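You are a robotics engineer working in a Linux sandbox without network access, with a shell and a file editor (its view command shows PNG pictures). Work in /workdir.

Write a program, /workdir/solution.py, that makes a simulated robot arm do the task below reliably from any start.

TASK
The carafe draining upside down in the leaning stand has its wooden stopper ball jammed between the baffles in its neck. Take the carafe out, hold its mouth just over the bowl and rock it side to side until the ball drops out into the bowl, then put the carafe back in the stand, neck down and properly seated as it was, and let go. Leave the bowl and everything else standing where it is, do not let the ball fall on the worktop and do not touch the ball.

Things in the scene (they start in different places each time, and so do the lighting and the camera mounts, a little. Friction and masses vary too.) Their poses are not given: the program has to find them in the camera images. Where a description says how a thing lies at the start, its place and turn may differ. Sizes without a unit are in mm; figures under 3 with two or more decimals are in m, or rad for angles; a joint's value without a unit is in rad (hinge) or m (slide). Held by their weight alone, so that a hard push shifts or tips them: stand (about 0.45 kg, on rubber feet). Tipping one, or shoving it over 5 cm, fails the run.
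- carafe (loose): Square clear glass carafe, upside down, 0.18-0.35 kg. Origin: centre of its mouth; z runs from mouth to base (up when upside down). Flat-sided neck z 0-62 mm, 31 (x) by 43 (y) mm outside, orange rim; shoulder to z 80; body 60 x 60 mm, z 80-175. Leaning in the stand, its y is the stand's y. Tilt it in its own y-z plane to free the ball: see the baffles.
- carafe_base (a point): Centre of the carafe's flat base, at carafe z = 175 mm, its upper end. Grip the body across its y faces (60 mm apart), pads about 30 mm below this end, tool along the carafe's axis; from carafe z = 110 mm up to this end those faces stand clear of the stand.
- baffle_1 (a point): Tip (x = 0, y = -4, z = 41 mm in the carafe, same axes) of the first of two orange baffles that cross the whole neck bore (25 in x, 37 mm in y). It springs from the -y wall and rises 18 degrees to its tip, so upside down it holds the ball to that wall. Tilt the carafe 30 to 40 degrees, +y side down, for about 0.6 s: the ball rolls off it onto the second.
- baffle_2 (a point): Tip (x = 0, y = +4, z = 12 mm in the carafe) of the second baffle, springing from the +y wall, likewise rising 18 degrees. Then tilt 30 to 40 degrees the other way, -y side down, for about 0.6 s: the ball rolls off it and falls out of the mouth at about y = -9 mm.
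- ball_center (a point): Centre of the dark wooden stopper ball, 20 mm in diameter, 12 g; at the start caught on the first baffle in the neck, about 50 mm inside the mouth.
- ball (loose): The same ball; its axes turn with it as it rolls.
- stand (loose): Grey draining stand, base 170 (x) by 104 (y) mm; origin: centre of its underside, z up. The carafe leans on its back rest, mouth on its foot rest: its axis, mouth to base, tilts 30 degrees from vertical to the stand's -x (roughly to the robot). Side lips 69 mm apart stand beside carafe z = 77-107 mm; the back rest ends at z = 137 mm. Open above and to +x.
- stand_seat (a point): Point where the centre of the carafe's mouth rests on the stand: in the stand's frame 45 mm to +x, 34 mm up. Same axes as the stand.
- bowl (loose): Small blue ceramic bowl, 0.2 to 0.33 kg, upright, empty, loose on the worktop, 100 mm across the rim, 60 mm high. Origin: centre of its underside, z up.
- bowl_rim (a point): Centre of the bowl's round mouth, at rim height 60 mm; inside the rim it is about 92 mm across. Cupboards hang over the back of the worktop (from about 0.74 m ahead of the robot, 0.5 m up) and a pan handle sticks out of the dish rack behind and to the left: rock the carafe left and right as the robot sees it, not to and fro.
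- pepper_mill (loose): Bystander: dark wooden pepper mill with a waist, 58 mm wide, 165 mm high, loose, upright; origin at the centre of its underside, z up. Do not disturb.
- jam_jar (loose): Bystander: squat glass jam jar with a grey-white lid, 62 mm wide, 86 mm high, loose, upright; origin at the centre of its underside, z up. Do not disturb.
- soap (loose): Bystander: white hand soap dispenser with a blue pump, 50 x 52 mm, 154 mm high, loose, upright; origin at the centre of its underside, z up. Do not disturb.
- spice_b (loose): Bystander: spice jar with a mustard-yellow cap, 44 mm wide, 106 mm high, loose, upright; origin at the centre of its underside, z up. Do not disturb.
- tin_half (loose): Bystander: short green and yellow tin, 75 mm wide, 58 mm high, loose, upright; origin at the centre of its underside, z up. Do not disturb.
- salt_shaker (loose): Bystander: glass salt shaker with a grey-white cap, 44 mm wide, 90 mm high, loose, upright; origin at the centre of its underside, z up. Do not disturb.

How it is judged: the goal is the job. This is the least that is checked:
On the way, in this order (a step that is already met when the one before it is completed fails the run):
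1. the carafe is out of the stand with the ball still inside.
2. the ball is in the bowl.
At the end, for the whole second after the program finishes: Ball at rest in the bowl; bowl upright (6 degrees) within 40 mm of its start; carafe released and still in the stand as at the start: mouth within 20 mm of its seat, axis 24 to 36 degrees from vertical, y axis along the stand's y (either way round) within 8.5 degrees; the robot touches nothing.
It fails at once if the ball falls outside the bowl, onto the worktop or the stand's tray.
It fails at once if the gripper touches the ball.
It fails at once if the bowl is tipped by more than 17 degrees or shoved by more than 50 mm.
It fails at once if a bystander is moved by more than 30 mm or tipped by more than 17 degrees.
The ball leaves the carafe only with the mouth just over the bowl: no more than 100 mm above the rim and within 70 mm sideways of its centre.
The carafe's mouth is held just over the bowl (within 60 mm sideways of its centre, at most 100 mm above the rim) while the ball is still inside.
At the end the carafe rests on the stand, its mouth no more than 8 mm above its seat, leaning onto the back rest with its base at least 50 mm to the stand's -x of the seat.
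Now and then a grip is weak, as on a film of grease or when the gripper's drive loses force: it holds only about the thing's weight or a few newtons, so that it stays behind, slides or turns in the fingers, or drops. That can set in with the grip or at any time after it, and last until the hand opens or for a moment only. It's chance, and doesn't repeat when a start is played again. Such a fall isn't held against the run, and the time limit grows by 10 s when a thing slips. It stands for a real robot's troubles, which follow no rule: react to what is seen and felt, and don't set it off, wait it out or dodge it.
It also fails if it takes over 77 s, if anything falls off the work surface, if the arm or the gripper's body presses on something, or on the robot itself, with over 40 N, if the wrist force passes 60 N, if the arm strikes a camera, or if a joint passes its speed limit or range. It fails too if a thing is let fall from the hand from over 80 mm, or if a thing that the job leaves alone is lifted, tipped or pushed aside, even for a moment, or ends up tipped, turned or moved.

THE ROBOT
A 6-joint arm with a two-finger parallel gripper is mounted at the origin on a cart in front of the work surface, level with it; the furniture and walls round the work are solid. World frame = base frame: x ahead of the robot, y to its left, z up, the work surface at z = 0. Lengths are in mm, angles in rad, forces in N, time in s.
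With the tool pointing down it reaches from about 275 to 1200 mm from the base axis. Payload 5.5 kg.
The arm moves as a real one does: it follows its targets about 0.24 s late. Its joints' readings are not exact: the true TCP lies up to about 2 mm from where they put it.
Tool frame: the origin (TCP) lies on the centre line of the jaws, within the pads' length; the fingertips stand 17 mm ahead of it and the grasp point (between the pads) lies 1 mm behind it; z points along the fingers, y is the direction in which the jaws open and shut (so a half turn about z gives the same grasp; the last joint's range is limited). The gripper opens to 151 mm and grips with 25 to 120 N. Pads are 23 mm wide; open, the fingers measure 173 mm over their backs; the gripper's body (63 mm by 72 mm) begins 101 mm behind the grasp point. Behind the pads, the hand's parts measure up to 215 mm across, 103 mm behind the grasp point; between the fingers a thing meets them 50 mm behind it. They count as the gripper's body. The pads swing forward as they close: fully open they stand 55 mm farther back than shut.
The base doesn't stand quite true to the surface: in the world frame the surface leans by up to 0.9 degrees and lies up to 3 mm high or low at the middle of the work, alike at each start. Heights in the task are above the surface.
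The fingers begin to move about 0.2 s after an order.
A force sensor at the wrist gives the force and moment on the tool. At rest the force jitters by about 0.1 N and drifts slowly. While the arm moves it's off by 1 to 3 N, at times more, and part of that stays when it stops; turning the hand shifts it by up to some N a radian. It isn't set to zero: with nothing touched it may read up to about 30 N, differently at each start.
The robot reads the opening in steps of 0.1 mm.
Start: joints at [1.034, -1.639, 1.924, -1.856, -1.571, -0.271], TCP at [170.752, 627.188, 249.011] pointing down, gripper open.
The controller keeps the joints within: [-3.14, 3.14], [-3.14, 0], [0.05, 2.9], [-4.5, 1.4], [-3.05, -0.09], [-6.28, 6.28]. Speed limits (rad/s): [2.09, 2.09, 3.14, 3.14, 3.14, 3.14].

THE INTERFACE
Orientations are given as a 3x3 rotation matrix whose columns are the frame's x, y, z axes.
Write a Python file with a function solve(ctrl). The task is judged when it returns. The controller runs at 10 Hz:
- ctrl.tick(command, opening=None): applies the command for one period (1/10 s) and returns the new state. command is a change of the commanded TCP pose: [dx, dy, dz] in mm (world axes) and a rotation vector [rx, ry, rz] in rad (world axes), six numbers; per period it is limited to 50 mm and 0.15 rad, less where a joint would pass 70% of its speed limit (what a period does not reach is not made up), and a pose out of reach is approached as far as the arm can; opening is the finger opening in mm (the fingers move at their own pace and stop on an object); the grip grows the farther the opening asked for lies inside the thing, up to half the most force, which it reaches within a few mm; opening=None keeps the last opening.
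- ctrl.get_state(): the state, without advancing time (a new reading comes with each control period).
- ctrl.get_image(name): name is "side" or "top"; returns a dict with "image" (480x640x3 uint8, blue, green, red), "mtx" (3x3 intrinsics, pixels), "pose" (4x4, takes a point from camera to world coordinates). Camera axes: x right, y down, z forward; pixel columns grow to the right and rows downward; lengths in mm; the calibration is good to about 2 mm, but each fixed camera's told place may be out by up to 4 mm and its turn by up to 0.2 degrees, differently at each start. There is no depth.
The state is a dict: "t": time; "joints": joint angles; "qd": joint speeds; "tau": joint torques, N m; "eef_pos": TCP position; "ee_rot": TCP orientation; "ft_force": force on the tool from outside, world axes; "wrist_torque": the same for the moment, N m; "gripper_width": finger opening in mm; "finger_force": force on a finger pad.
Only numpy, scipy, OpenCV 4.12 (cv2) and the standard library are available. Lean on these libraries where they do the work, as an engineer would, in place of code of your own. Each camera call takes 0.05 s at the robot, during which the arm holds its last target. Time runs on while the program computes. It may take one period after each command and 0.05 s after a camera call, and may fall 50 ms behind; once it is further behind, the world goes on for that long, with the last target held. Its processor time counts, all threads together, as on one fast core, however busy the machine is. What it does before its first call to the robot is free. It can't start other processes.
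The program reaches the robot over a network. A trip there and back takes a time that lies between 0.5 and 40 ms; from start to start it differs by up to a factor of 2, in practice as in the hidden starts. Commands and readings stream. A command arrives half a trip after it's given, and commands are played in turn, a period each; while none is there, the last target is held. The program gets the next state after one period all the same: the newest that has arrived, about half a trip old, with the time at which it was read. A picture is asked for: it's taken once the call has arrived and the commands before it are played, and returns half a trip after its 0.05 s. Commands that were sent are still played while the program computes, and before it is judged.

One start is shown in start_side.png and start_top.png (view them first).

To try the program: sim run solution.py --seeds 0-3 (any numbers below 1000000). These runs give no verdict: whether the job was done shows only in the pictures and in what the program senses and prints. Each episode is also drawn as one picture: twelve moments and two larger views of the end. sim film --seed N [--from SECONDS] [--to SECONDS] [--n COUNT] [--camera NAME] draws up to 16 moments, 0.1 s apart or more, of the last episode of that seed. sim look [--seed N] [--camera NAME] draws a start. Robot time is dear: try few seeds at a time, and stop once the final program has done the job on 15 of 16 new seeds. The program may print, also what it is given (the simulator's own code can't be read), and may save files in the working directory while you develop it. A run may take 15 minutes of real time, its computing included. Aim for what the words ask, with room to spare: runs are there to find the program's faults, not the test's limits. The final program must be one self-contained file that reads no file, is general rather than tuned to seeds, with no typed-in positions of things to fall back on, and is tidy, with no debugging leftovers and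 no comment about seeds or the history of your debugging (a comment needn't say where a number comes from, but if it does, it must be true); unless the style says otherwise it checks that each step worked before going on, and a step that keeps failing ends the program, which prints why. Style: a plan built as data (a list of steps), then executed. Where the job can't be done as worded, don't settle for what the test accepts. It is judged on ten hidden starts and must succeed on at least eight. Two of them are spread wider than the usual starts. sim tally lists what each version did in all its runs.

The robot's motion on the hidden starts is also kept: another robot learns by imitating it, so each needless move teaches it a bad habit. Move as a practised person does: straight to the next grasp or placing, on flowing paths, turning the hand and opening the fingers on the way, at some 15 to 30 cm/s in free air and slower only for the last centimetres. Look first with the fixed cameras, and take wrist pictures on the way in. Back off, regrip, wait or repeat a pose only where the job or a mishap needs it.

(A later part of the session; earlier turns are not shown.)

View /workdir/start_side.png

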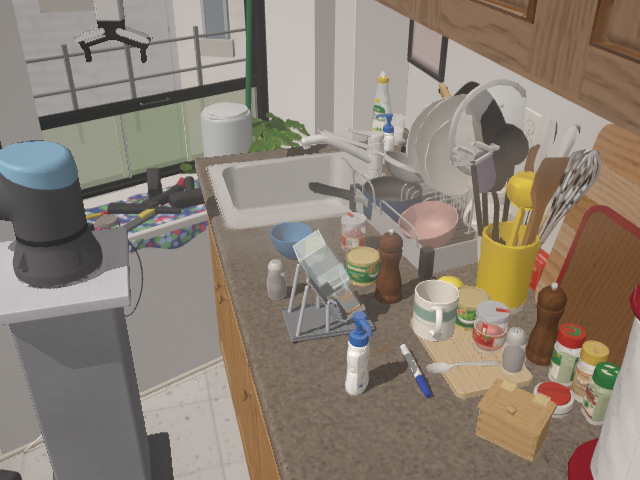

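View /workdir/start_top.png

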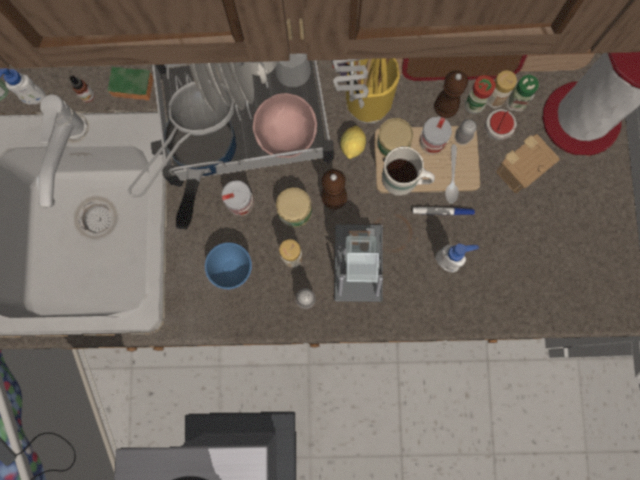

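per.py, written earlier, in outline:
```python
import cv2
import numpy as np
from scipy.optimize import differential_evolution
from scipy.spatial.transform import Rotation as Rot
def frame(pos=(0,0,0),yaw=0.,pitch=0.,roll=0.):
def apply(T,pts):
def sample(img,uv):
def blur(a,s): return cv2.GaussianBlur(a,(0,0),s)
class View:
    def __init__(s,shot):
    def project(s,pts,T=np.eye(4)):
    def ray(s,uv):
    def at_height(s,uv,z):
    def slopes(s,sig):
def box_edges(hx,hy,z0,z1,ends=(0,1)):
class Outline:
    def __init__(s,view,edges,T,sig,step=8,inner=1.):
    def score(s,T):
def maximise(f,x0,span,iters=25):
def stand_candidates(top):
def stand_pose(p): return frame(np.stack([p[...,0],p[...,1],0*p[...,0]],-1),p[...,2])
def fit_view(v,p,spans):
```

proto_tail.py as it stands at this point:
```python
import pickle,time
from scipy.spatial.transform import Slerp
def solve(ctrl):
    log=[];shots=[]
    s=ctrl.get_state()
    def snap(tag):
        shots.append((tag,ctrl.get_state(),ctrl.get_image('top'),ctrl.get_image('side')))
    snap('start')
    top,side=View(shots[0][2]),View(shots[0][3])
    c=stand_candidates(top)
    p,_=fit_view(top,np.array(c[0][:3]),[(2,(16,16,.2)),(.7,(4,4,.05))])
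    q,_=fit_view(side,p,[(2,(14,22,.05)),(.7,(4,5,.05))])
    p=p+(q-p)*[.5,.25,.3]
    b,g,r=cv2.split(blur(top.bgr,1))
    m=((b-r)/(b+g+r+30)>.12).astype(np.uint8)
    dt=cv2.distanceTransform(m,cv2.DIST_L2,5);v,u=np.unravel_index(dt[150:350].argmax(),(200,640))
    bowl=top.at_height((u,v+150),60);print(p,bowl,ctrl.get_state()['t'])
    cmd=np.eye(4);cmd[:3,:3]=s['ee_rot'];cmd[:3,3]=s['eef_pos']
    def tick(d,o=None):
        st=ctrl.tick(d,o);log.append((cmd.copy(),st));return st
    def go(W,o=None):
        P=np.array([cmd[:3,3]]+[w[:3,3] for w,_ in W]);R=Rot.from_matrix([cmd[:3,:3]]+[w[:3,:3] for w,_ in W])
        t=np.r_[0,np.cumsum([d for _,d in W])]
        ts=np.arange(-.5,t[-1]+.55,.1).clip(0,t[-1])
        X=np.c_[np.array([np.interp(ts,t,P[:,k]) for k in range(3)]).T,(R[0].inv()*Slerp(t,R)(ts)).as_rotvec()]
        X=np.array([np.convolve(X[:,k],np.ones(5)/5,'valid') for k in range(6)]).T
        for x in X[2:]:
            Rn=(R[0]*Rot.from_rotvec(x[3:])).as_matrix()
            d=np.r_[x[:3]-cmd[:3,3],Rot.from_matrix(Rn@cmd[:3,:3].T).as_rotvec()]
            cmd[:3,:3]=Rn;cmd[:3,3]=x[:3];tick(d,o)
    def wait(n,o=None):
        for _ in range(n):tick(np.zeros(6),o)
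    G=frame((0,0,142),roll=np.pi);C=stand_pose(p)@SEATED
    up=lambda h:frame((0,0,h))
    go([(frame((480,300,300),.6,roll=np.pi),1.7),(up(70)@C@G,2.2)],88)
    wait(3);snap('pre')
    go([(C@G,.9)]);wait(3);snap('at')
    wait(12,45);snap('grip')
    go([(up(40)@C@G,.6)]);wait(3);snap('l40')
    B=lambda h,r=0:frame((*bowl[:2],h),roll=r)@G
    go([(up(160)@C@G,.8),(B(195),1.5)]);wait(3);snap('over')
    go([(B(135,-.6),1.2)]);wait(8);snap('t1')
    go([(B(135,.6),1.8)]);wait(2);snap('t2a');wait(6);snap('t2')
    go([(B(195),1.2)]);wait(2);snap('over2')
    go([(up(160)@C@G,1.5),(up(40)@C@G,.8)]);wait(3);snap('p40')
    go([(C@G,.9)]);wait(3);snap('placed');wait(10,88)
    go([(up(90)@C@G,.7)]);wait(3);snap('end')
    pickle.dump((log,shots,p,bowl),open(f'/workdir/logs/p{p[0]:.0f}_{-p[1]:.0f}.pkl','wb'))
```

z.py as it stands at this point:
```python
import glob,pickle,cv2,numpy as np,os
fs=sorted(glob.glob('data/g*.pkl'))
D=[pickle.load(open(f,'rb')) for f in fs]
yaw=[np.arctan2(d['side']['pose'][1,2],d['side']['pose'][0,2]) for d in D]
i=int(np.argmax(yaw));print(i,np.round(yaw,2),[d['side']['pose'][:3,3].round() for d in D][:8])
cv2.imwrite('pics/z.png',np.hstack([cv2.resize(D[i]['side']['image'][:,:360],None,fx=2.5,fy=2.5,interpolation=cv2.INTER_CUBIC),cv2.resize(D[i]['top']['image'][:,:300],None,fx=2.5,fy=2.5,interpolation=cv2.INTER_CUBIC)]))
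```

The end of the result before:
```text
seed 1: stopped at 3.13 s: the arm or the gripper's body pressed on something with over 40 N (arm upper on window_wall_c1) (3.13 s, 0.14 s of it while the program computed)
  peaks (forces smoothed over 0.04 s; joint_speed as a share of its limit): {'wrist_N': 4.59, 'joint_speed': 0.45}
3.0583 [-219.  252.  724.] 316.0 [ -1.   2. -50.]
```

```bash
cd /workdir; cat > mot.py <<'E'
from scipy.spatial.transform import Slerp
from scipy.ndimage import uniform_filter1d
WALL=np.array([-.379,.925,0]);ELBOW_MAX=300.;WRIST_X_MAX=665.
def arm_points(T):
    z=T[...,:3,2];wrist=T[...,:3,3]-382*z
    r=np.hypot(wrist[...,0],wrist[...,1])
    pan=np.arctan2(wrist[...,1],wrist[...,0])-np.arcsin(np.minimum(174.15/r,1))
    e=np.stack([np.cos(pan),np.sin(pan),0*pan],-1);n=np.cross([0,0,1],e)
    w=np.cross(z,n);w1=wrist-119.85*w/np.linalg.norm(w,axis=-1,keepdims=True)
    out,up=(w1*e).sum(-1),w1[...,2]-180.7
    d=np.hypot(out,up)
    lift=np.arctan2(up,out)+np.arccos(np.clip((d*d+612.7**2-571.55**2)/(2*d*612.7),-1,1))
    elbow=612.7*np.cos(lift)[...,None]*e+176*n
    return np.stack([pan,lift],-1),elbow,wrist
def room(T):
    _,elbow,wrist=arm_points(T)
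    return np.minimum(ELBOW_MAX-elbow@WALL,WRIST_X_MAX-wrist[...,0])
def up(h): return frame((0,0,h))
def between(A,B,s):
    T=frame(A[:3,3]+np.outer(s,B[:3,3]-A[:3,3]))
    T[:,:3,:3]=Slerp([0,1],Rot.from_matrix([A[:3,:3],B[:3,:3]]))(s).as_matrix()
    return T
def leaned_clear(T):
    a=np.radians(sorted(np.arange(-40,40.5,1),key=abs))
    C=np.repeat(T[:,None],len(a),1)
    C[...,:3,:3]=frame(pitch=a)[:,:3,:3]@C[...,:3,:3]
    return C[np.arange(len(T)),np.minimum(room(C),0).argmax(1)]
def timed(start,legs):
    P,t=[start],[0.]
    for poses,speed,dwell in legs:
        for T in poses:
            dq=np.abs(arm_points(T)[0]-arm_points(P[-1])[0]).max()
            ang=Rot.from_matrix(T[:3,:3]@P[-1][:3,:3].T).magnitude()
            t.append(t[-1]+max(np.linalg.norm(T[:3,3]-P[-1][:3,3])/speed,ang/.85,dq/1.1,1e-3));P.append(T)
        if dwell:t.append(t[-1]+dwell);P.append(P[-1])
    P=np.array(P);R=Rot.from_matrix(P[:,:3,:3])
    X=np.c_[P[:,:3,3],(R[0].inv()*R).as_rotvec()]
    ts=np.arange(-.1,t[-1]+.3,.1)
    X=uniform_filter1d(np.array([np.interp(ts,t,x) for x in X.T]).T,5,0,mode='nearest')
    T=frame(X[:,:3]);T[:,:3,:3]=(R[0]*Rot.from_rotvec(X[:,3:])).as_matrix()
    return T
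def swing(A,B):
    s=np.linspace(0,1,21)[1:]
    (ra,aa),(rb,ab)=[(np.hypot(*T[:2,3]),np.arctan2(T[1,3],T[0,3])) for T in(A,B)]
    T=between(A,B,s)
    r,a=ra+(rb-ra)*s**2,aa+(ab-aa)*s
    T[:,0,3],T[:,1,3]=r*np.cos(a),r*np.sin(a)
    T[:,2,3]+=45*np.sin(np.pi*s**2)
    return leaned_clear(T)
E
cat > proto_tail.py <<'E'
import pickle,time
def solve(ctrl):
    log=[];shots=[]
    s=ctrl.get_state()
    def snap(tag):
        shots.append((tag,ctrl.get_state(),ctrl.get_image('top'),ctrl.get_image('side'),ctrl.get_state()))
    snap('start')
    top,side=View(shots[0][2]),View(shots[0][3])
    c=stand_candidates(top)
    p,_=fit_view(top,np.array(c[0][:3]),[(2,(16,16,.2)),(.7,(4,4,.05))])
    q,_=fit_view(side,p,[(2,(14,22,.05)),(.7,(4,5,.05))])
    p=p+(q-p)*[.5,.25,.3]
    b,g,r=cv2.split(blur(top.bgr,1))
    m=((b-r)/(b+g+r+30)>.12).astype(np.uint8)
    dt=cv2.distanceTransform(m,cv2.DIST_L2,5);v,u=np.unravel_index(dt[150:350].argmax(),(200,640))
    bowl=top.at_height((u,v+150),60);print(p,bowl,ctrl.get_state()['t'])
    cmd=np.eye(4);cmd[:3,:3]=s['ee_rot'];cmd[:3,3]=s['eef_pos']
    def tick(d,o=None):
        st=ctrl.tick(d,o);log.append((cmd.copy(),st));return st
    def go(legs,o=None):
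        for T in timed(cmd.copy(),legs):
            d=np.r_[T[:3,3]-cmd[:3,3],Rot.from_matrix(T[:3,:3]@cmd[:3,:3].T).as_rotvec()]
            cmd[:]=T;tick(d,o)
    def wait(n,o=None):
        for _ in range(n):tick(np.zeros(6),o)
    C=stand_pose(p)@SEATED
    for dl in np.radians(np.arange(0,41,2)):
        G=frame((0,0,145),pitch=dl,roll=np.pi)
        if room(up(np.array(0))@C@G)>=0 and room(up(160)@C@G)>=0:break
    s10=np.linspace(0,1,11)[1:]
    line=lambda A,B:between(A,B,s10)@G
    for pt in np.radians(sorted(np.arange(-30,16,2),key=abs)):
        B=lambda h,r=0:frame((*bowl[:2],h),pitch=pt,roll=r)
        if room(np.array([B(h,r)@G for h in(135,195) for r in np.linspace(-.65,.65,7)])).min()>0:break
    print('delta',dl*57.3,'pitch',pt*57.3)
    go([(swing(cmd,up(70)@C@G),280,0)],88)
    wait(3);snap('pre')
    go([([C@G],100,0)]);wait(3);snap('at')
    wait(12,45);snap('grip')
    go([([up(40)@C@G],100,0)]);wait(3);snap('l40')
    go([([up(160)@C@G],250,0),(leaned_clear(line(up(160)@C,B(195))),250,0)]);wait(3);snap('over')
    go([(line(B(195),B(135,-.64)),250,0)]);wait(6);snap('t1')
    go([(line(B(135,-.64),B(135,.64)),250,0)]);wait(2);snap('t2a');wait(4);snap('t2')
    go([(line(B(135,.64),B(195)),250,0)]);wait(2);snap('over2')
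    go([(leaned_clear(line(B(195),up(160)@C)),250,0),([up(40)@C@G],200,0)]);wait(3);snap('p40')
    go([([C@G],60,0)]);wait(3);snap('placed');wait(10,88)
    go([([up(90)@C@G],200,0)]);wait(3);snap('end')
    pickle.dump((log,shots,p,bowl,G),open(f'/workdir/logs/p{p[0]:.0f}_{-p[1]:.0f}.pkl','wb'))
E
cat per.py mot.py proto_tail.py > proto.py; time sim run proto.py --seeds 0-1; ls logs
```

```text
seed 0: stopped at 21.06 s: the force at the wrist passed 60 N (21.06 s, 0.41 s of it while the program computed)
  peaks (forces smoothed over 0.04 s; joint_speed as a share of its limit): {'wrist_N': 63.6, 'joint_speed': 0.27}
  printed:
    [ 5.10759822e+02 -1.41375654e+02 -3.75219858e-01] [ 616.7083574  -342.58993283   60.        ] 0.5167
    delta 28.002062518997022 pitch -20.001473227855016
seed 1: ran (27.59 s, 0.46 s of it while the program computed)
  peaks (forces smoothed over 0.04 s; joint_speed as a share of its limit): {'wrist_N': 7.22, 'joint_speed': 0.43}
  printed:
    [ 5.22889768e+02 -4.36435307e+02  3.65261899e-01] [444.56596748 -54.94202938  60.        ] 0.575
    delta 0.0 pitch 4.000294645571003
seed 0 drawn, picture: /workdir/pics/film_29_0.png
seed 1 drawn, picture: /workdir/pics/film_29_1.png
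2 run
p523_436.pkl

real	1m24.346s
user	0m0.050s
sys	0m0.038s
```

View /workdir/pics/film_29_0.png

```bash
cd /workdir; cat > t6.py <<'E'
from per import *
import pickle,sys
np.set_printoptions(precision=2,suppress=True,linewidth=200)
log,shots,p,bowl,G=pickle.load(open(sys.argv[1],'rb'))
for c,s in log[::2]: print(round(s['t'],2),c[:3,3].round(0),(s['eef_pos']-c[:3,3]).round(1),s['ft_force']-log[0][1]['ft_force'],s['wrist_torque']-log[0][1]['wrist_torque'],s['gripper_width'],round(s['finger_force'],1))
ims=[]
for tag,s,a,b,s2 in shots[1:]:
    print(tag,s['t'],s2['t'])
    for sh in(a,b):
        v=View(sh);c=v.project((s['eef_pos']+s['ee_rot'][:,2]*45)[None])[0].astype(int)
        im=cv2.resize(cv2.getRectSubPix(sh['image'],(160,160),tuple(map(float,c))),None,fx=2.2,fy=2.2,interpolation=cv2.INTER_CUBIC)
        cv2.putText(im,tag,(5,20),0,.7,(0,255,255),2);ims.append(im)
cv2.imwrite('pics/z.png',np.vstack([np.hstack(ims[j:j+6]) for j in range(0,24,6)]))
E
python3 t6.py logs/p523_436.pkl
```

View /workdir/pics/z.png

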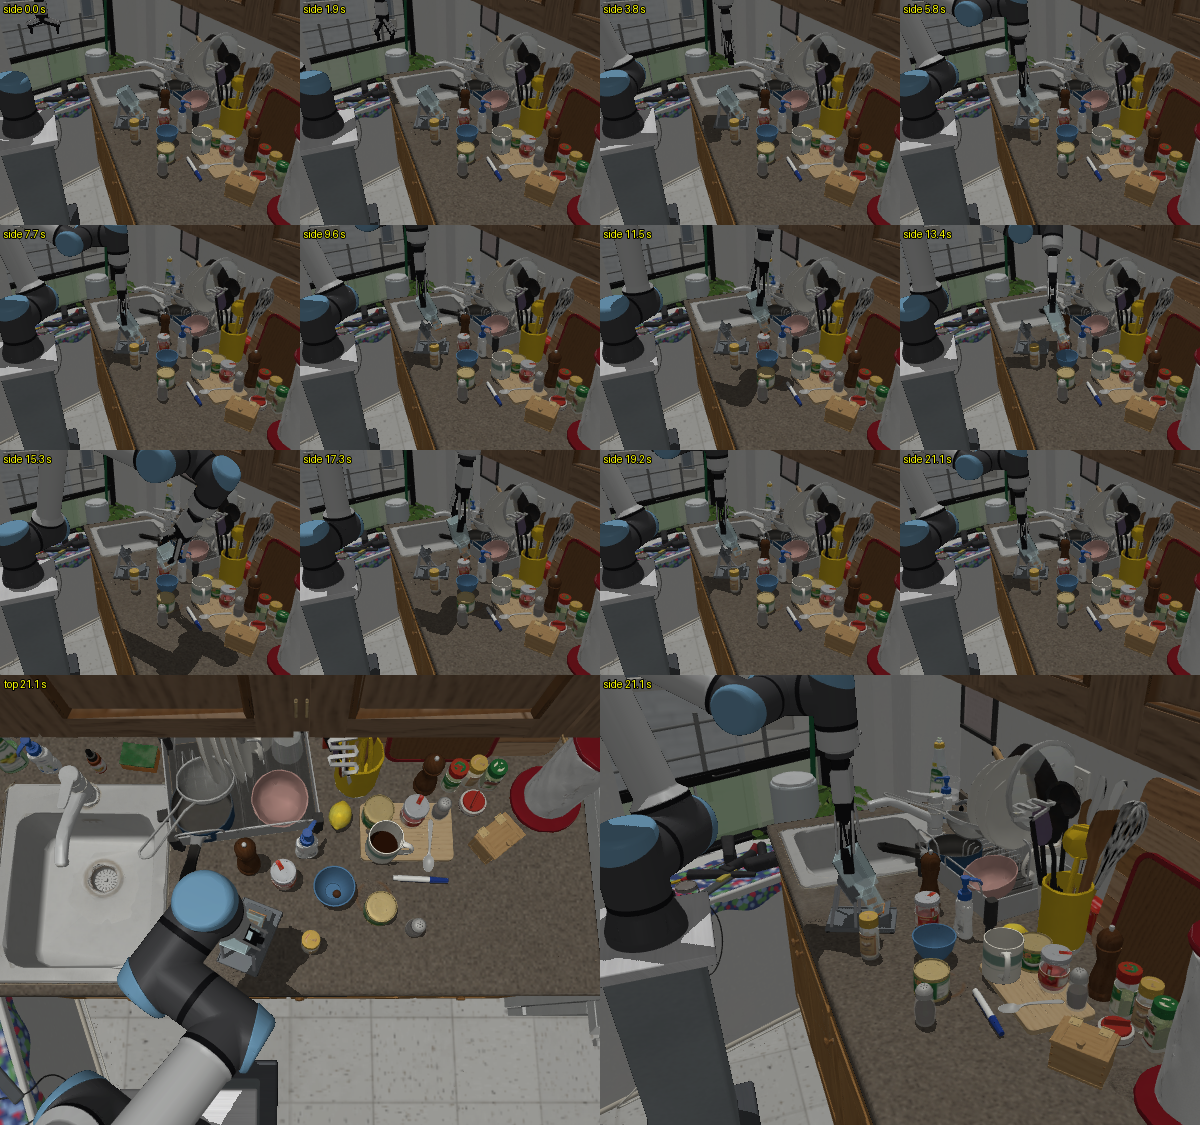

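```text
0.68 [176. 625. 249.] [-5.2  1.7  0.1] [0. 0. 0.] [0. 0. 0.] 150.801 0.0
0.88 [203. 616. 249.] [-25.3   8.7   0.2] [-0.72  0.52 -0.  ] [ 0.03  0.1  -0.01] 141.771 0.0
1.07 [250. 598. 249.] [-48.8  18.8   0.3] [-1.2   1.1   0.42] [0.04 0.13 0.01] 111.198 0.0
1.27 [300. 575. 249.] [-57.7  26.6  -0.1] [0.42 1.02 0.71] [-0.03  0.06 -0.  ] 87.978 0.0
1.48 [349. 547. 249.] [-57.3  32.3  -0.7] [0.96 0.96 0.48] [-0.1   0.06 -0.01] 87.978 0.0
1.68 [395. 515. 251.] [-54.7  37.3  -1.2] [-0.91  0.62  0.25] [-0.15  0.11  0.01] 87.978 0.0
1.88 [438. 480. 252.] [-51.4  41.9  -1.8] [0.34 0.7  1.4 ] [-0.2   0.16 -0.01] 87.978 0.0
2.08 [477. 441. 254.] [-47.7  46.   -2.4] [ 0.79  0.12 -0.14] [-0.24  0.22 -0.02] 87.978 0.0
2.27 [514. 398. 257.] [-43.5  49.9  -2.9] [0.98 0.1  0.9 ] [-0.28  0.28 -0.02] 87.978 0.0
2.48 [546. 353. 260.] [-39.2  53.4  -3.4] [-0.12 -0.32 -0.57] [-0.33  0.33 -0.  ] 87.978 0.0
2.67 [575. 305. 263.] [-34.6  56.5  -3.7] [ 0.25 -0.42  0.87] [-0.36  0.39 -0.02] 87.978 0.0
2.88 [600. 255. 266.] [-29.6  59.2  -4. ] [-0.66  0.44 -0.45] [-0.39  0.46 -0.01] 87.978 0.0
3.08 [620. 203. 270.] [-24.5  61.5  -4.1] [-0.93 -1.08 -0.81] [-0.43  0.54 -0.02] 87.978 0.0
3.27 [636. 150. 273.] [-19.3  63.3  -3.9] [ 0.08 -0.14 -1.02] [-0.44  0.61 -0.02] 87.978 0.0
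3.48 [647.  95. 276.] [-13.9  64.7  -3.6] [-0.35 -0.23 -0.22] [-0.47  0.65 -0.03] 87.978 0.0
3.67 [654.  40. 278.] [-8.4 65.7 -3. ] [-1.61 -0.58 -1.55] [-0.49  0.73 -0.02] 87.978 0.0
3.88 [656. -16. 280.] [-2.9 66.2 -2. ] [-1.63 -0.31 -1.43] [-0.5   0.8  -0.02] 87.978 0.0
4.08 [653. -72. 280.] [ 2.7 66.3 -0.7] [-1.5  -0.03 -0.6 ] [-0.53  0.87 -0.03] 87.978 0.0
4.28 [ 646. -127.  279.] [ 8.3 65.8  0.9] [-0.34 -0.56 -0.48] [-0.54  0.92 -0.03] 87.978 0.0
4.47 [ 634. -182.  276.] [13.7 64.8  2.8] [-1.48 -0.82 -0.12] [-0.54  0.99 -0.04] 87.978 0.0
4.67 [ 617. -235.  271.] [19.  63.3  5. ] [-1.19 -2.01 -0.91] [-0.55  1.07 -0.03] 87.978 0.0
4.88 [ 597. -286.  264.] [24.2 61.3  7.2] [-1.19 -0.77 -0.09] [-0.56  1.13 -0.05] 87.978 0.0
5.08 [ 572. -336.  256.] [29.  58.9  9.3] [-2.73 -0.58 -0.78] [-0.54  1.2  -0.05] 87.978 0.0
5.28 [ 543. -382.  246.] [33.6 56.  11.3] [-1.49 -1.5  -1.26] [-0.56  1.27 -0.04] 87.978 0.0
5.47 [ 516. -422.  236.] [33.4 48.1 11.4] [-2.54 -1.16 -1.1 ] [-0.6   1.38 -0.04] 87.978 0.0
5.67 [ 500. -442.  231.] [22.4 29.7  7.6] [-2.7  -0.91 -1.2 ] [-0.64  1.5  -0.06] 87.978 0.0
5.88 [ 497. -446.  230.] [ 7.9 10.1  2.6] [-3.39 -1.29 -1.24] [-0.64  1.56 -0.06] 87.978 0.0
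6.08 [ 497. -446.  230.] [1.6 1.9 0.5] [-2.46 -1.09 -0.57] [-0.54  1.5  -0.04] 87.978 0.0
6.39 [ 497. -446.  224.] [0.1 0.1 5.5] [-3.27 -0.39 -0.61] [-0.48  1.45 -0.02] 87.978 0.0
6.59 [ 497. -446.  210.] [ 0.  -0.1 14.1] [-2.54 -0.7  -0.66] [-0.49  1.44 -0.03] 87.978 0.0
6.79 [ 497. -446.  190.] [ 0.1 -0.2 21.5] [-2.74 -0.6  -1.3 ] [-0.5   1.45 -0.03] 87.978 0.0
6.99 [ 497. -446.  172.] [ 0.1 -0.2 21.3] [-2.42 -0.79 -1.  ] [-0.51  1.47 -0.02] 87.978 0.0
7.19 [ 497. -446.  162.] [ 0.  -0.1 14. ] [-2.92 -0.52 -1.42] [-0.51  1.49 -0.03] 87.978 0.0
7.39 [ 497. -446.  160.] [-0.   0.   4.9] [-2.85 -1.27 -1.36] [-0.5   1.5  -0.03] 87.978 0.0
7.59 [ 497. -446.  160.] [-0.  0.  1.] [-2.82 -0.68 -1.02] [-0.51  1.48 -0.02] 87.978 0.0
7.92 [ 497. -446.  160.] [ 0.  -0.   0.1] [-2.58 -0.77 -0.72] [-0.51  1.46 -0.03] 87.978 0.0
8.12 [ 497. -446.  160.] [ 0.  -0.1  0.1] [-6.53 -5.46 11.25] [-0.6   0.96 -0.27] 59.339999999999996 29.9
8.32 [ 497. -446.  160.] [ 0.  -0.4  0.4] [-5.8  -1.22  4.66] [-0.15  1.7   0.21] 58.952999999999996 61.8
8.52 [ 497. -446.  160.] [ 0.  -0.4  0.4] [-5.83 -1.2   4.94] [-0.15  1.71  0.19] 58.952999999999996 61.8
8.72 [ 497. -446.  160.] [ 0.  -0.4  0.4] [-5.74 -1.14  4.72] [-0.14  1.7   0.19] 58.952999999999996 61.8
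8.92 [ 497. -446.  160.] [ 0.  -0.4  0.4] [-5.77 -1.09  4.72] [-0.14  1.7   0.21] 58.952999999999996 61.8
9.23 [ 497. -446.  166.] [-0.1 -0.1 -5.3] [-2.07 -0.42 -3.66] [-0.77  2.03 -0.05] 58.82399999999999 63.7
9.43 [ 497. -446.  180.] [ -0.2   0.3 -14.5] [-2.54 -0.7  -4.69] [-0.77  2.16 -0.03] 58.82399999999999 63.8
9.63 [ 497. -446.  194.] [ -0.2   0.2 -16.4] [-3.11 -0.84 -4.34] [-0.76  2.12 -0.03] 58.82399999999999 63.8
9.83 [ 497. -446.  200.] [-0.1  0.1 -9.6] [-2.44 -0.92 -3.85] [-0.73  2.09 -0.03] 58.82399999999999 63.8
10.03 [ 497. -446.  200.] [-0.1  0.1 -2.5] [-2.42 -0.81 -4.09] [-0.73  2.09 -0.03] 58.82399999999999 63.8
10.36 [ 497. -446.  205.] [-0.2  0.2 -5.4] [-2.29 -0.82 -4.63] [-0.76  2.16 -0.02] 58.82399999999999 63.8
10.56 [ 497. -446.  230.] [ -0.2   0.3 -24.4] [-2.67 -1.08 -5.97] [-0.79  2.21 -0.03] 58.82399999999999 63.8
10.76 [ 497. -445.  274.] [ -0.   -0.8 -46.5] [-3.11 -0.25 -6.2 ] [-0.79  2.24 -0.03] 58.82399999999999 63.8
10.96 [ 495. -429.  308.] [  2.1 -15.8 -43.4] [-2.63 -1.24 -2.61] [-0.9   2.09 -0.11] 58.82399999999999 63.8
11.16 [ 490. -392.  325.] [  4.9 -37.5 -25.3] [-2.66 -2.1  -3.87] [-0.89  1.95 -0.13] 58.82399999999999 63.8
11.36 [ 484. -343.  329.] [  7.1 -53.5  -9.9] [-2.08 -1.01 -3.59] [-0.73  1.82 -0.1 ] 58.82399999999999 63.8
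11.56 [ 478. -293.  333.] [  7.6 -57.1  -5.6] [-3.14 -1.18 -3.68] [-0.53  1.6  -0.05] 58.82399999999999 63.8
11.76 [ 473. -243.  336.] [  7.5 -57.7  -4.3] [-2.05 -1.14 -3.36] [-0.38  1.32 -0.04] 58.82399999999999 63.8
11.96 [ 468. -194.  338.] [  7.3 -57.7  -3.5] [-1.95 -0.8  -2.72] [-0.28  0.99 -0.02] 58.82399999999999 63.8
12.16 [ 463. -144.  339.] [  7.  -57.7  -2.8] [-2.35  0.14 -4.21] [-0.19  0.62 -0.03] 58.82399999999999 63.9
12.36 [459. -96. 340.] [  6.6 -55.8  -1.8] [-2.2  -0.14 -3.29] [-0.09  0.2  -0.03] 58.82399999999999 63.9
12.56 [456. -66. 340.] [  4.8 -40.4  -0.9] [-1.88  0.77 -2.46] [ 0.13 -0.12 -0.04] 58.82399999999999 63.9
12.76 [455. -55. 340.] [  2.2 -18.8  -0.4] [-3.38  0.79 -1.95] [ 0.24 -0.27 -0.05] 58.82399999999999 63.9
12.96 [455. -55. 340.] [ 0.4 -4.2 -0.3] [-2.2   0.86 -2.56] [ 0.15 -0.33 -0.04] 58.82399999999999 63.9
13.28 [455. -52. 338.] [-0.1 -2.6  1.4] [-2.67 -0.27 -2.84] [-0.03 -0.33 -0.03] 58.82399999999999 63.9
13.47 [455. -40. 329.] [ -0.  -11.8   8.6] [-2.91 -1.15 -2.31] [-0.05 -0.35 -0.02] 58.82399999999999 63.9
13.68 [454. -19. 310.] [ -0.1 -22.6  18.2] [-2.45 -1.33 -2.18] [ 0.28 -0.34 -0.02] 58.82399999999999 63.9
13.88 [454.   4. 286.] [ -0.3 -26.8  24.9] [-1.73 -0.04 -1.76] [ 1.02 -0.38 -0.02] 58.82399999999999 63.9
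14.07 [453.  22. 264.] [ -0.4 -22.8  23.8] [-2.07  1.58 -2.27] [ 1.86 -0.4  -0.03] 58.82399999999999 63.9
14.28 [453.  31. 253.] [ -0.5 -13.4  15. ] [-3.1   1.97 -2.14] [ 2.52 -0.34 -0.04] 58.82399999999999 64.8
14.47 [453.  32. 251.] [-0.5 -4.1  4.3] [-3.01  3.17 -3.11] [ 2.86 -0.33 -0.02] 58.82399999999999 64.8
14.68 [453.  32. 251.] [-0.3 -0.7  0.5] [-2.27  2.14 -2.43] [ 2.8  -0.31  0.  ] 58.82399999999999 64.8
14.88 [453.  32. 251.] [-0.2 -0.1 -0.2] [-2.39  1.87 -2.09] [ 2.78 -0.31 -0.01] 58.82399999999999 64.8
15.19 [453.  30. 252.] [-0.3  2.  -1.6] [-2.68  1.82 -2.37] [ 2.83 -0.32 -0.01] 58.82399999999999 64.8
15.39 [453.  19. 259.] [-0.8 10.2 -6.4] [-2.36  2.49 -2.47] [ 2.88 -0.3  -0.02] 58.82399999999999 64.8
15.59 [454.  -1. 268.] [ -1.5  20.5 -11. ] [-3.22  2.65 -2.93] [ 2.61 -0.35 -0.02] 58.82399999999999 64.8
15.79 [454. -24. 275.] [ -2.1  25.9 -10.7] [-2.52  1.93 -2.63] [ 1.93 -0.36 -0.02] 58.82399999999999 64.9
15.99 [455. -48. 278.] [-2.  28.  -7.1] [-2.66  0.36 -2.11] [ 1.15 -0.41 -0.04] 58.82399999999999 65.0
16.19 [455. -73. 277.] [-1.6 29.  -2.4] [-2.94  0.27 -2.77] [ 0.39 -0.4  -0.02] 58.82399999999999 65.0
16.39 [454. -97. 272.] [-1.  29.   2.4] [-2.13  0.59 -2.76] [-0.37 -0.38 -0.03] 58.82399999999999 65.0
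16.59 [ 454. -119.  263.] [-0.3 28.   7.4] [-3.03  0.11 -3.25] [-1.16 -0.37 -0.03] 58.82399999999999 64.9
16.79 [ 453. -135.  255.] [ 0.1 21.2  8. ] [-2.86 -1.21 -4.24] [-2.   -0.32 -0.04] 58.82399999999999 64.8
16.99 [ 453. -141.  251.] [ 0.1 11.   4.9] [-3.03 -1.72 -4.19] [-2.56 -0.27 -0.03] 58.82399999999999 65.1
17.19 [ 453. -142.  251.] [-0.1  2.7  1. ] [-2.7  -0.51 -5.71] [-2.73 -0.23 -0.03] 58.82399999999999 65.7
17.51 [ 453. -142.  251.] [-0.1  0.2 -0.1] [-2.52 -0.79 -5.03] [-2.71 -0.24 -0.06] 58.82399999999999 65.7
17.71 [ 453. -142.  251.] [-0.1  0.  -0.1] [-2.68 -0.6  -4.86] [-2.7  -0.24 -0.05] 58.82399999999999 65.7
18.02 [ 453. -139.  254.] [-0.2 -1.9 -3.1] [-2.54 -0.69 -5.03] [-2.75 -0.24 -0.05] 58.82399999999999 65.7
18.23 [ 453. -129.  268.] [ -0.5 -10.1 -13.9] [-3.2  -2.09 -5.06] [-2.84 -0.24 -0.04] 58.82399999999999 65.7
18.43 [ 454. -109.  292.] [ -0.8 -20.6 -25.6] [-2.91 -1.82 -5.  ] [-2.56 -0.26 -0.05] 58.82399999999999 65.7
18.62 [454. -86. 315.] [ -0.8 -26.1 -28.3] [-2.94 -1.81 -4.28] [-1.87 -0.31 -0.04] 58.82399999999999 65.7
18.82 [455. -66. 331.] [ -0.7 -23.5 -22.7] [-2.23 -0.17 -2.47] [-0.99 -0.36 -0.05] 58.82399999999999 65.6
19.02 [455. -56. 339.] [ -0.6 -14.2 -12.8] [-2.91  1.02 -2.61] [-0.28 -0.34 -0.05] 58.82399999999999 65.6
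19.23 [455. -55. 340.] [-0.3 -4.3 -4.1] [-2.14  0.68 -2.47] [ 0.06 -0.34 -0.04] 58.82399999999999 65.6
19.54 [455. -60. 340.] [-0.6  4.7 -0.6] [-2.69 -0.16 -3.06] [ 0.12 -0.34 -0.06] 58.82399999999999 65.6
19.74 [457. -85. 340.] [-2.3 23.9 -0.3] [-2.77  0.48 -2.99] [ 0.23 -0.32 -0.06] 58.82399999999999 65.6
19.94 [ 462. -130.  339.] [-4.2 46.8 -0. ] [-2.43  1.15 -2.92] [ 0.24 -0.24 -0.04] 58.82399999999999 65.6
20.14 [ 467. -179.  338.] [-4.7 57.2  0.5] [-2.81  0.72 -2.33] [ 0.03 -0.04 -0.04] 58.82399999999999 65.6
20.34 [ 472. -229.  336.] [-4.7 59.6  1.2] [-2.41 -0.11 -3.01] [-0.12  0.33 -0.03] 58.82399999999999 65.5
20.54 [ 477. -279.  334.] [-5.  60.1  1.9] [-2.32  0.21 -2.43] [-0.22  0.76 -0.03] 58.82399999999999 65.6
20.74 [ 482. -328.  330.] [-5.3 60.   3. ] [-3.3  -0.85 -3.71] [-0.32  1.08 -0.03] 58.82399999999999 65.6
20.94 [ 488. -378.  326.] [-5.7 59.9  4.1] [-3.04 -0.47 -4.2 ] [-0.43  1.4  -0.03] 58.82399999999999 65.6
21.14 [ 494. -420.  316.] [-5.4 52.9  9.8] [-2.84 -0.62 -4.81] [-0.61  1.66 -0.06] 58.82399999999999 65.6
21.34 [ 497. -442.  292.] [-3.5 32.9 24.1] [-2.6  -1.58 -3.47] [-0.81  1.84 -0.12] 58.82399999999999 65.6
21.54 [ 497. -446.  255.] [-1.2 10.7 39.5] [-3.08 -1.51 -3.68] [-0.89  1.98 -0.13] 58.82399999999999 65.6
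21.74 [ 497. -446.  221.] [-0.2  1.7 40. ] [-2.85 -1.72 -3.68] [-0.83  2.11 -0.08] 58.82399999999999 65.6
21.94 [ 497. -446.  203.] [-0.1  0.2 25.5] [-2.26 -0.87 -5.42] [-0.77  2.16 -0.05] 58.82399999999999 65.6
22.14 [ 497. -446.  200.] [-0.2  0.2  8.3] [-2.31 -0.17 -5.35] [-0.77  2.19 -0.01] 58.82399999999999 65.6
22.34 [ 497. -446.  200.] [-0.2  0.3  1.3] [-2.62 -0.59 -4.01] [-0.75  2.12 -0.04] 58.82399999999999 65.6
22.66 [ 497. -446.  196.] [-0.1  0.2  3. ] [-2.65 -0.61 -3.5 ] [-0.73  2.06 -0.02] 58.82399999999999 65.6
22.86 [ 497. -446.  188.] [-0.1  0.1  8.2] [-2.1  -0.24 -3.24] [-0.74  2.06 -0.04] 58.82399999999999 65.6
23.06 [ 497. -446.  176.] [-0.1  0.1 12.6] [-2.81 -0.29 -3.81] [-0.74  2.07 -0.02] 58.82399999999999 65.6
23.26 [ 497. -446.  166.] [-0.1  0.1 11.8] [-2.53 -0.55 -4.13] [-0.75  2.09 -0.03] 58.82399999999999 65.6
23.46 [ 497. -446.  160.] [-0.2  0.2  7.2] [-2.72 -0.49 -4.15] [-0.77  2.12 -0.03] 58.82399999999999 65.6
23.66 [ 497. -446.  160.] [-0.2  0.3  2.1] [-2.7  -1.02 -4.28] [-0.75  2.12 -0.03] 58.82399999999999 65.6
23.86 [ 497. -446.  160.] [-0.1  0.1  0.4] [-4.98 -0.58  1.75] [-0.05  1.9   0.29] 58.82399999999999 66.2
24.18 [ 497. -446.  160.] [ 0.  -0.2  0.3] [-6.01 -0.15  4.94] [0.43 1.77 0.49] 58.82399999999999 66.5
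24.38 [ 497. -446.  160.] [-0. -0.  0.] [-2.64 -0.74 -0.8 ] [-0.5   1.47 -0.02] 87.075 0.0
24.57 [ 497. -446.  160.] [ 0. -0.  0.] [-2.67 -0.8  -1.07] [-0.51  1.48 -0.02] 87.978 0.0
24.77 [ 497. -446.  160.] [0. 0. 0.] [-2.4  -0.76 -0.9 ] [-0.51  1.47 -0.03] 87.978 0.0
24.98 [ 497. -446.  160.] [ 0. -0.  0.] [-2.67 -0.67 -1.18] [-0.51  1.47 -0.03] 87.978 0.0
25.18 [ 497. -446.  172.] [ -0.    0.1 -10.9] [-2.1  -0.55 -0.98] [-0.53  1.5  -0.03] 87.978 0.0
25.38 [ 497. -446.  200.] [ -0.    0.1 -28.3] [-3.1  -0.31 -2.06] [-0.53  1.53 -0.03] 87.978 0.0
25.57 [ 497. -446.  232.] [  0.   -0.2 -35.7] [-2.83 -0.41 -0.67] [-0.51  1.47 -0.03] 87.978 0.0
25.77 [ 497. -446.  248.] [  0.1  -0.4 -23. ] [-3.1  -0.09 -0.45] [-0.5   1.41 -0.02] 87.978 0.0
25.98 [ 497. -446.  250.] [ 0.1 -0.3 -7.1] [-2.37 -0.67 -0.73] [-0.47  1.42 -0.05] 87.978 0.0
26.18 [ 497. -446.  250.] [ 0.  -0.1 -1.4] [-2.8  -0.48 -1.21] [-0.5   1.46 -0.03] 87.978 0.0
pre 6.075 6.1917
at 7.5917 7.7167
grip 8.9167 9.0333
l40 10.1333 10.2583
over 13.0583 13.175
t1 14.975 15.0917
t2a 17.2917 17.4083
t2 17.8083 17.925
over2 19.325 19.4417
p40 22.3417 22.4583
placed 23.8583 23.975
end 26.175 26.2917
```

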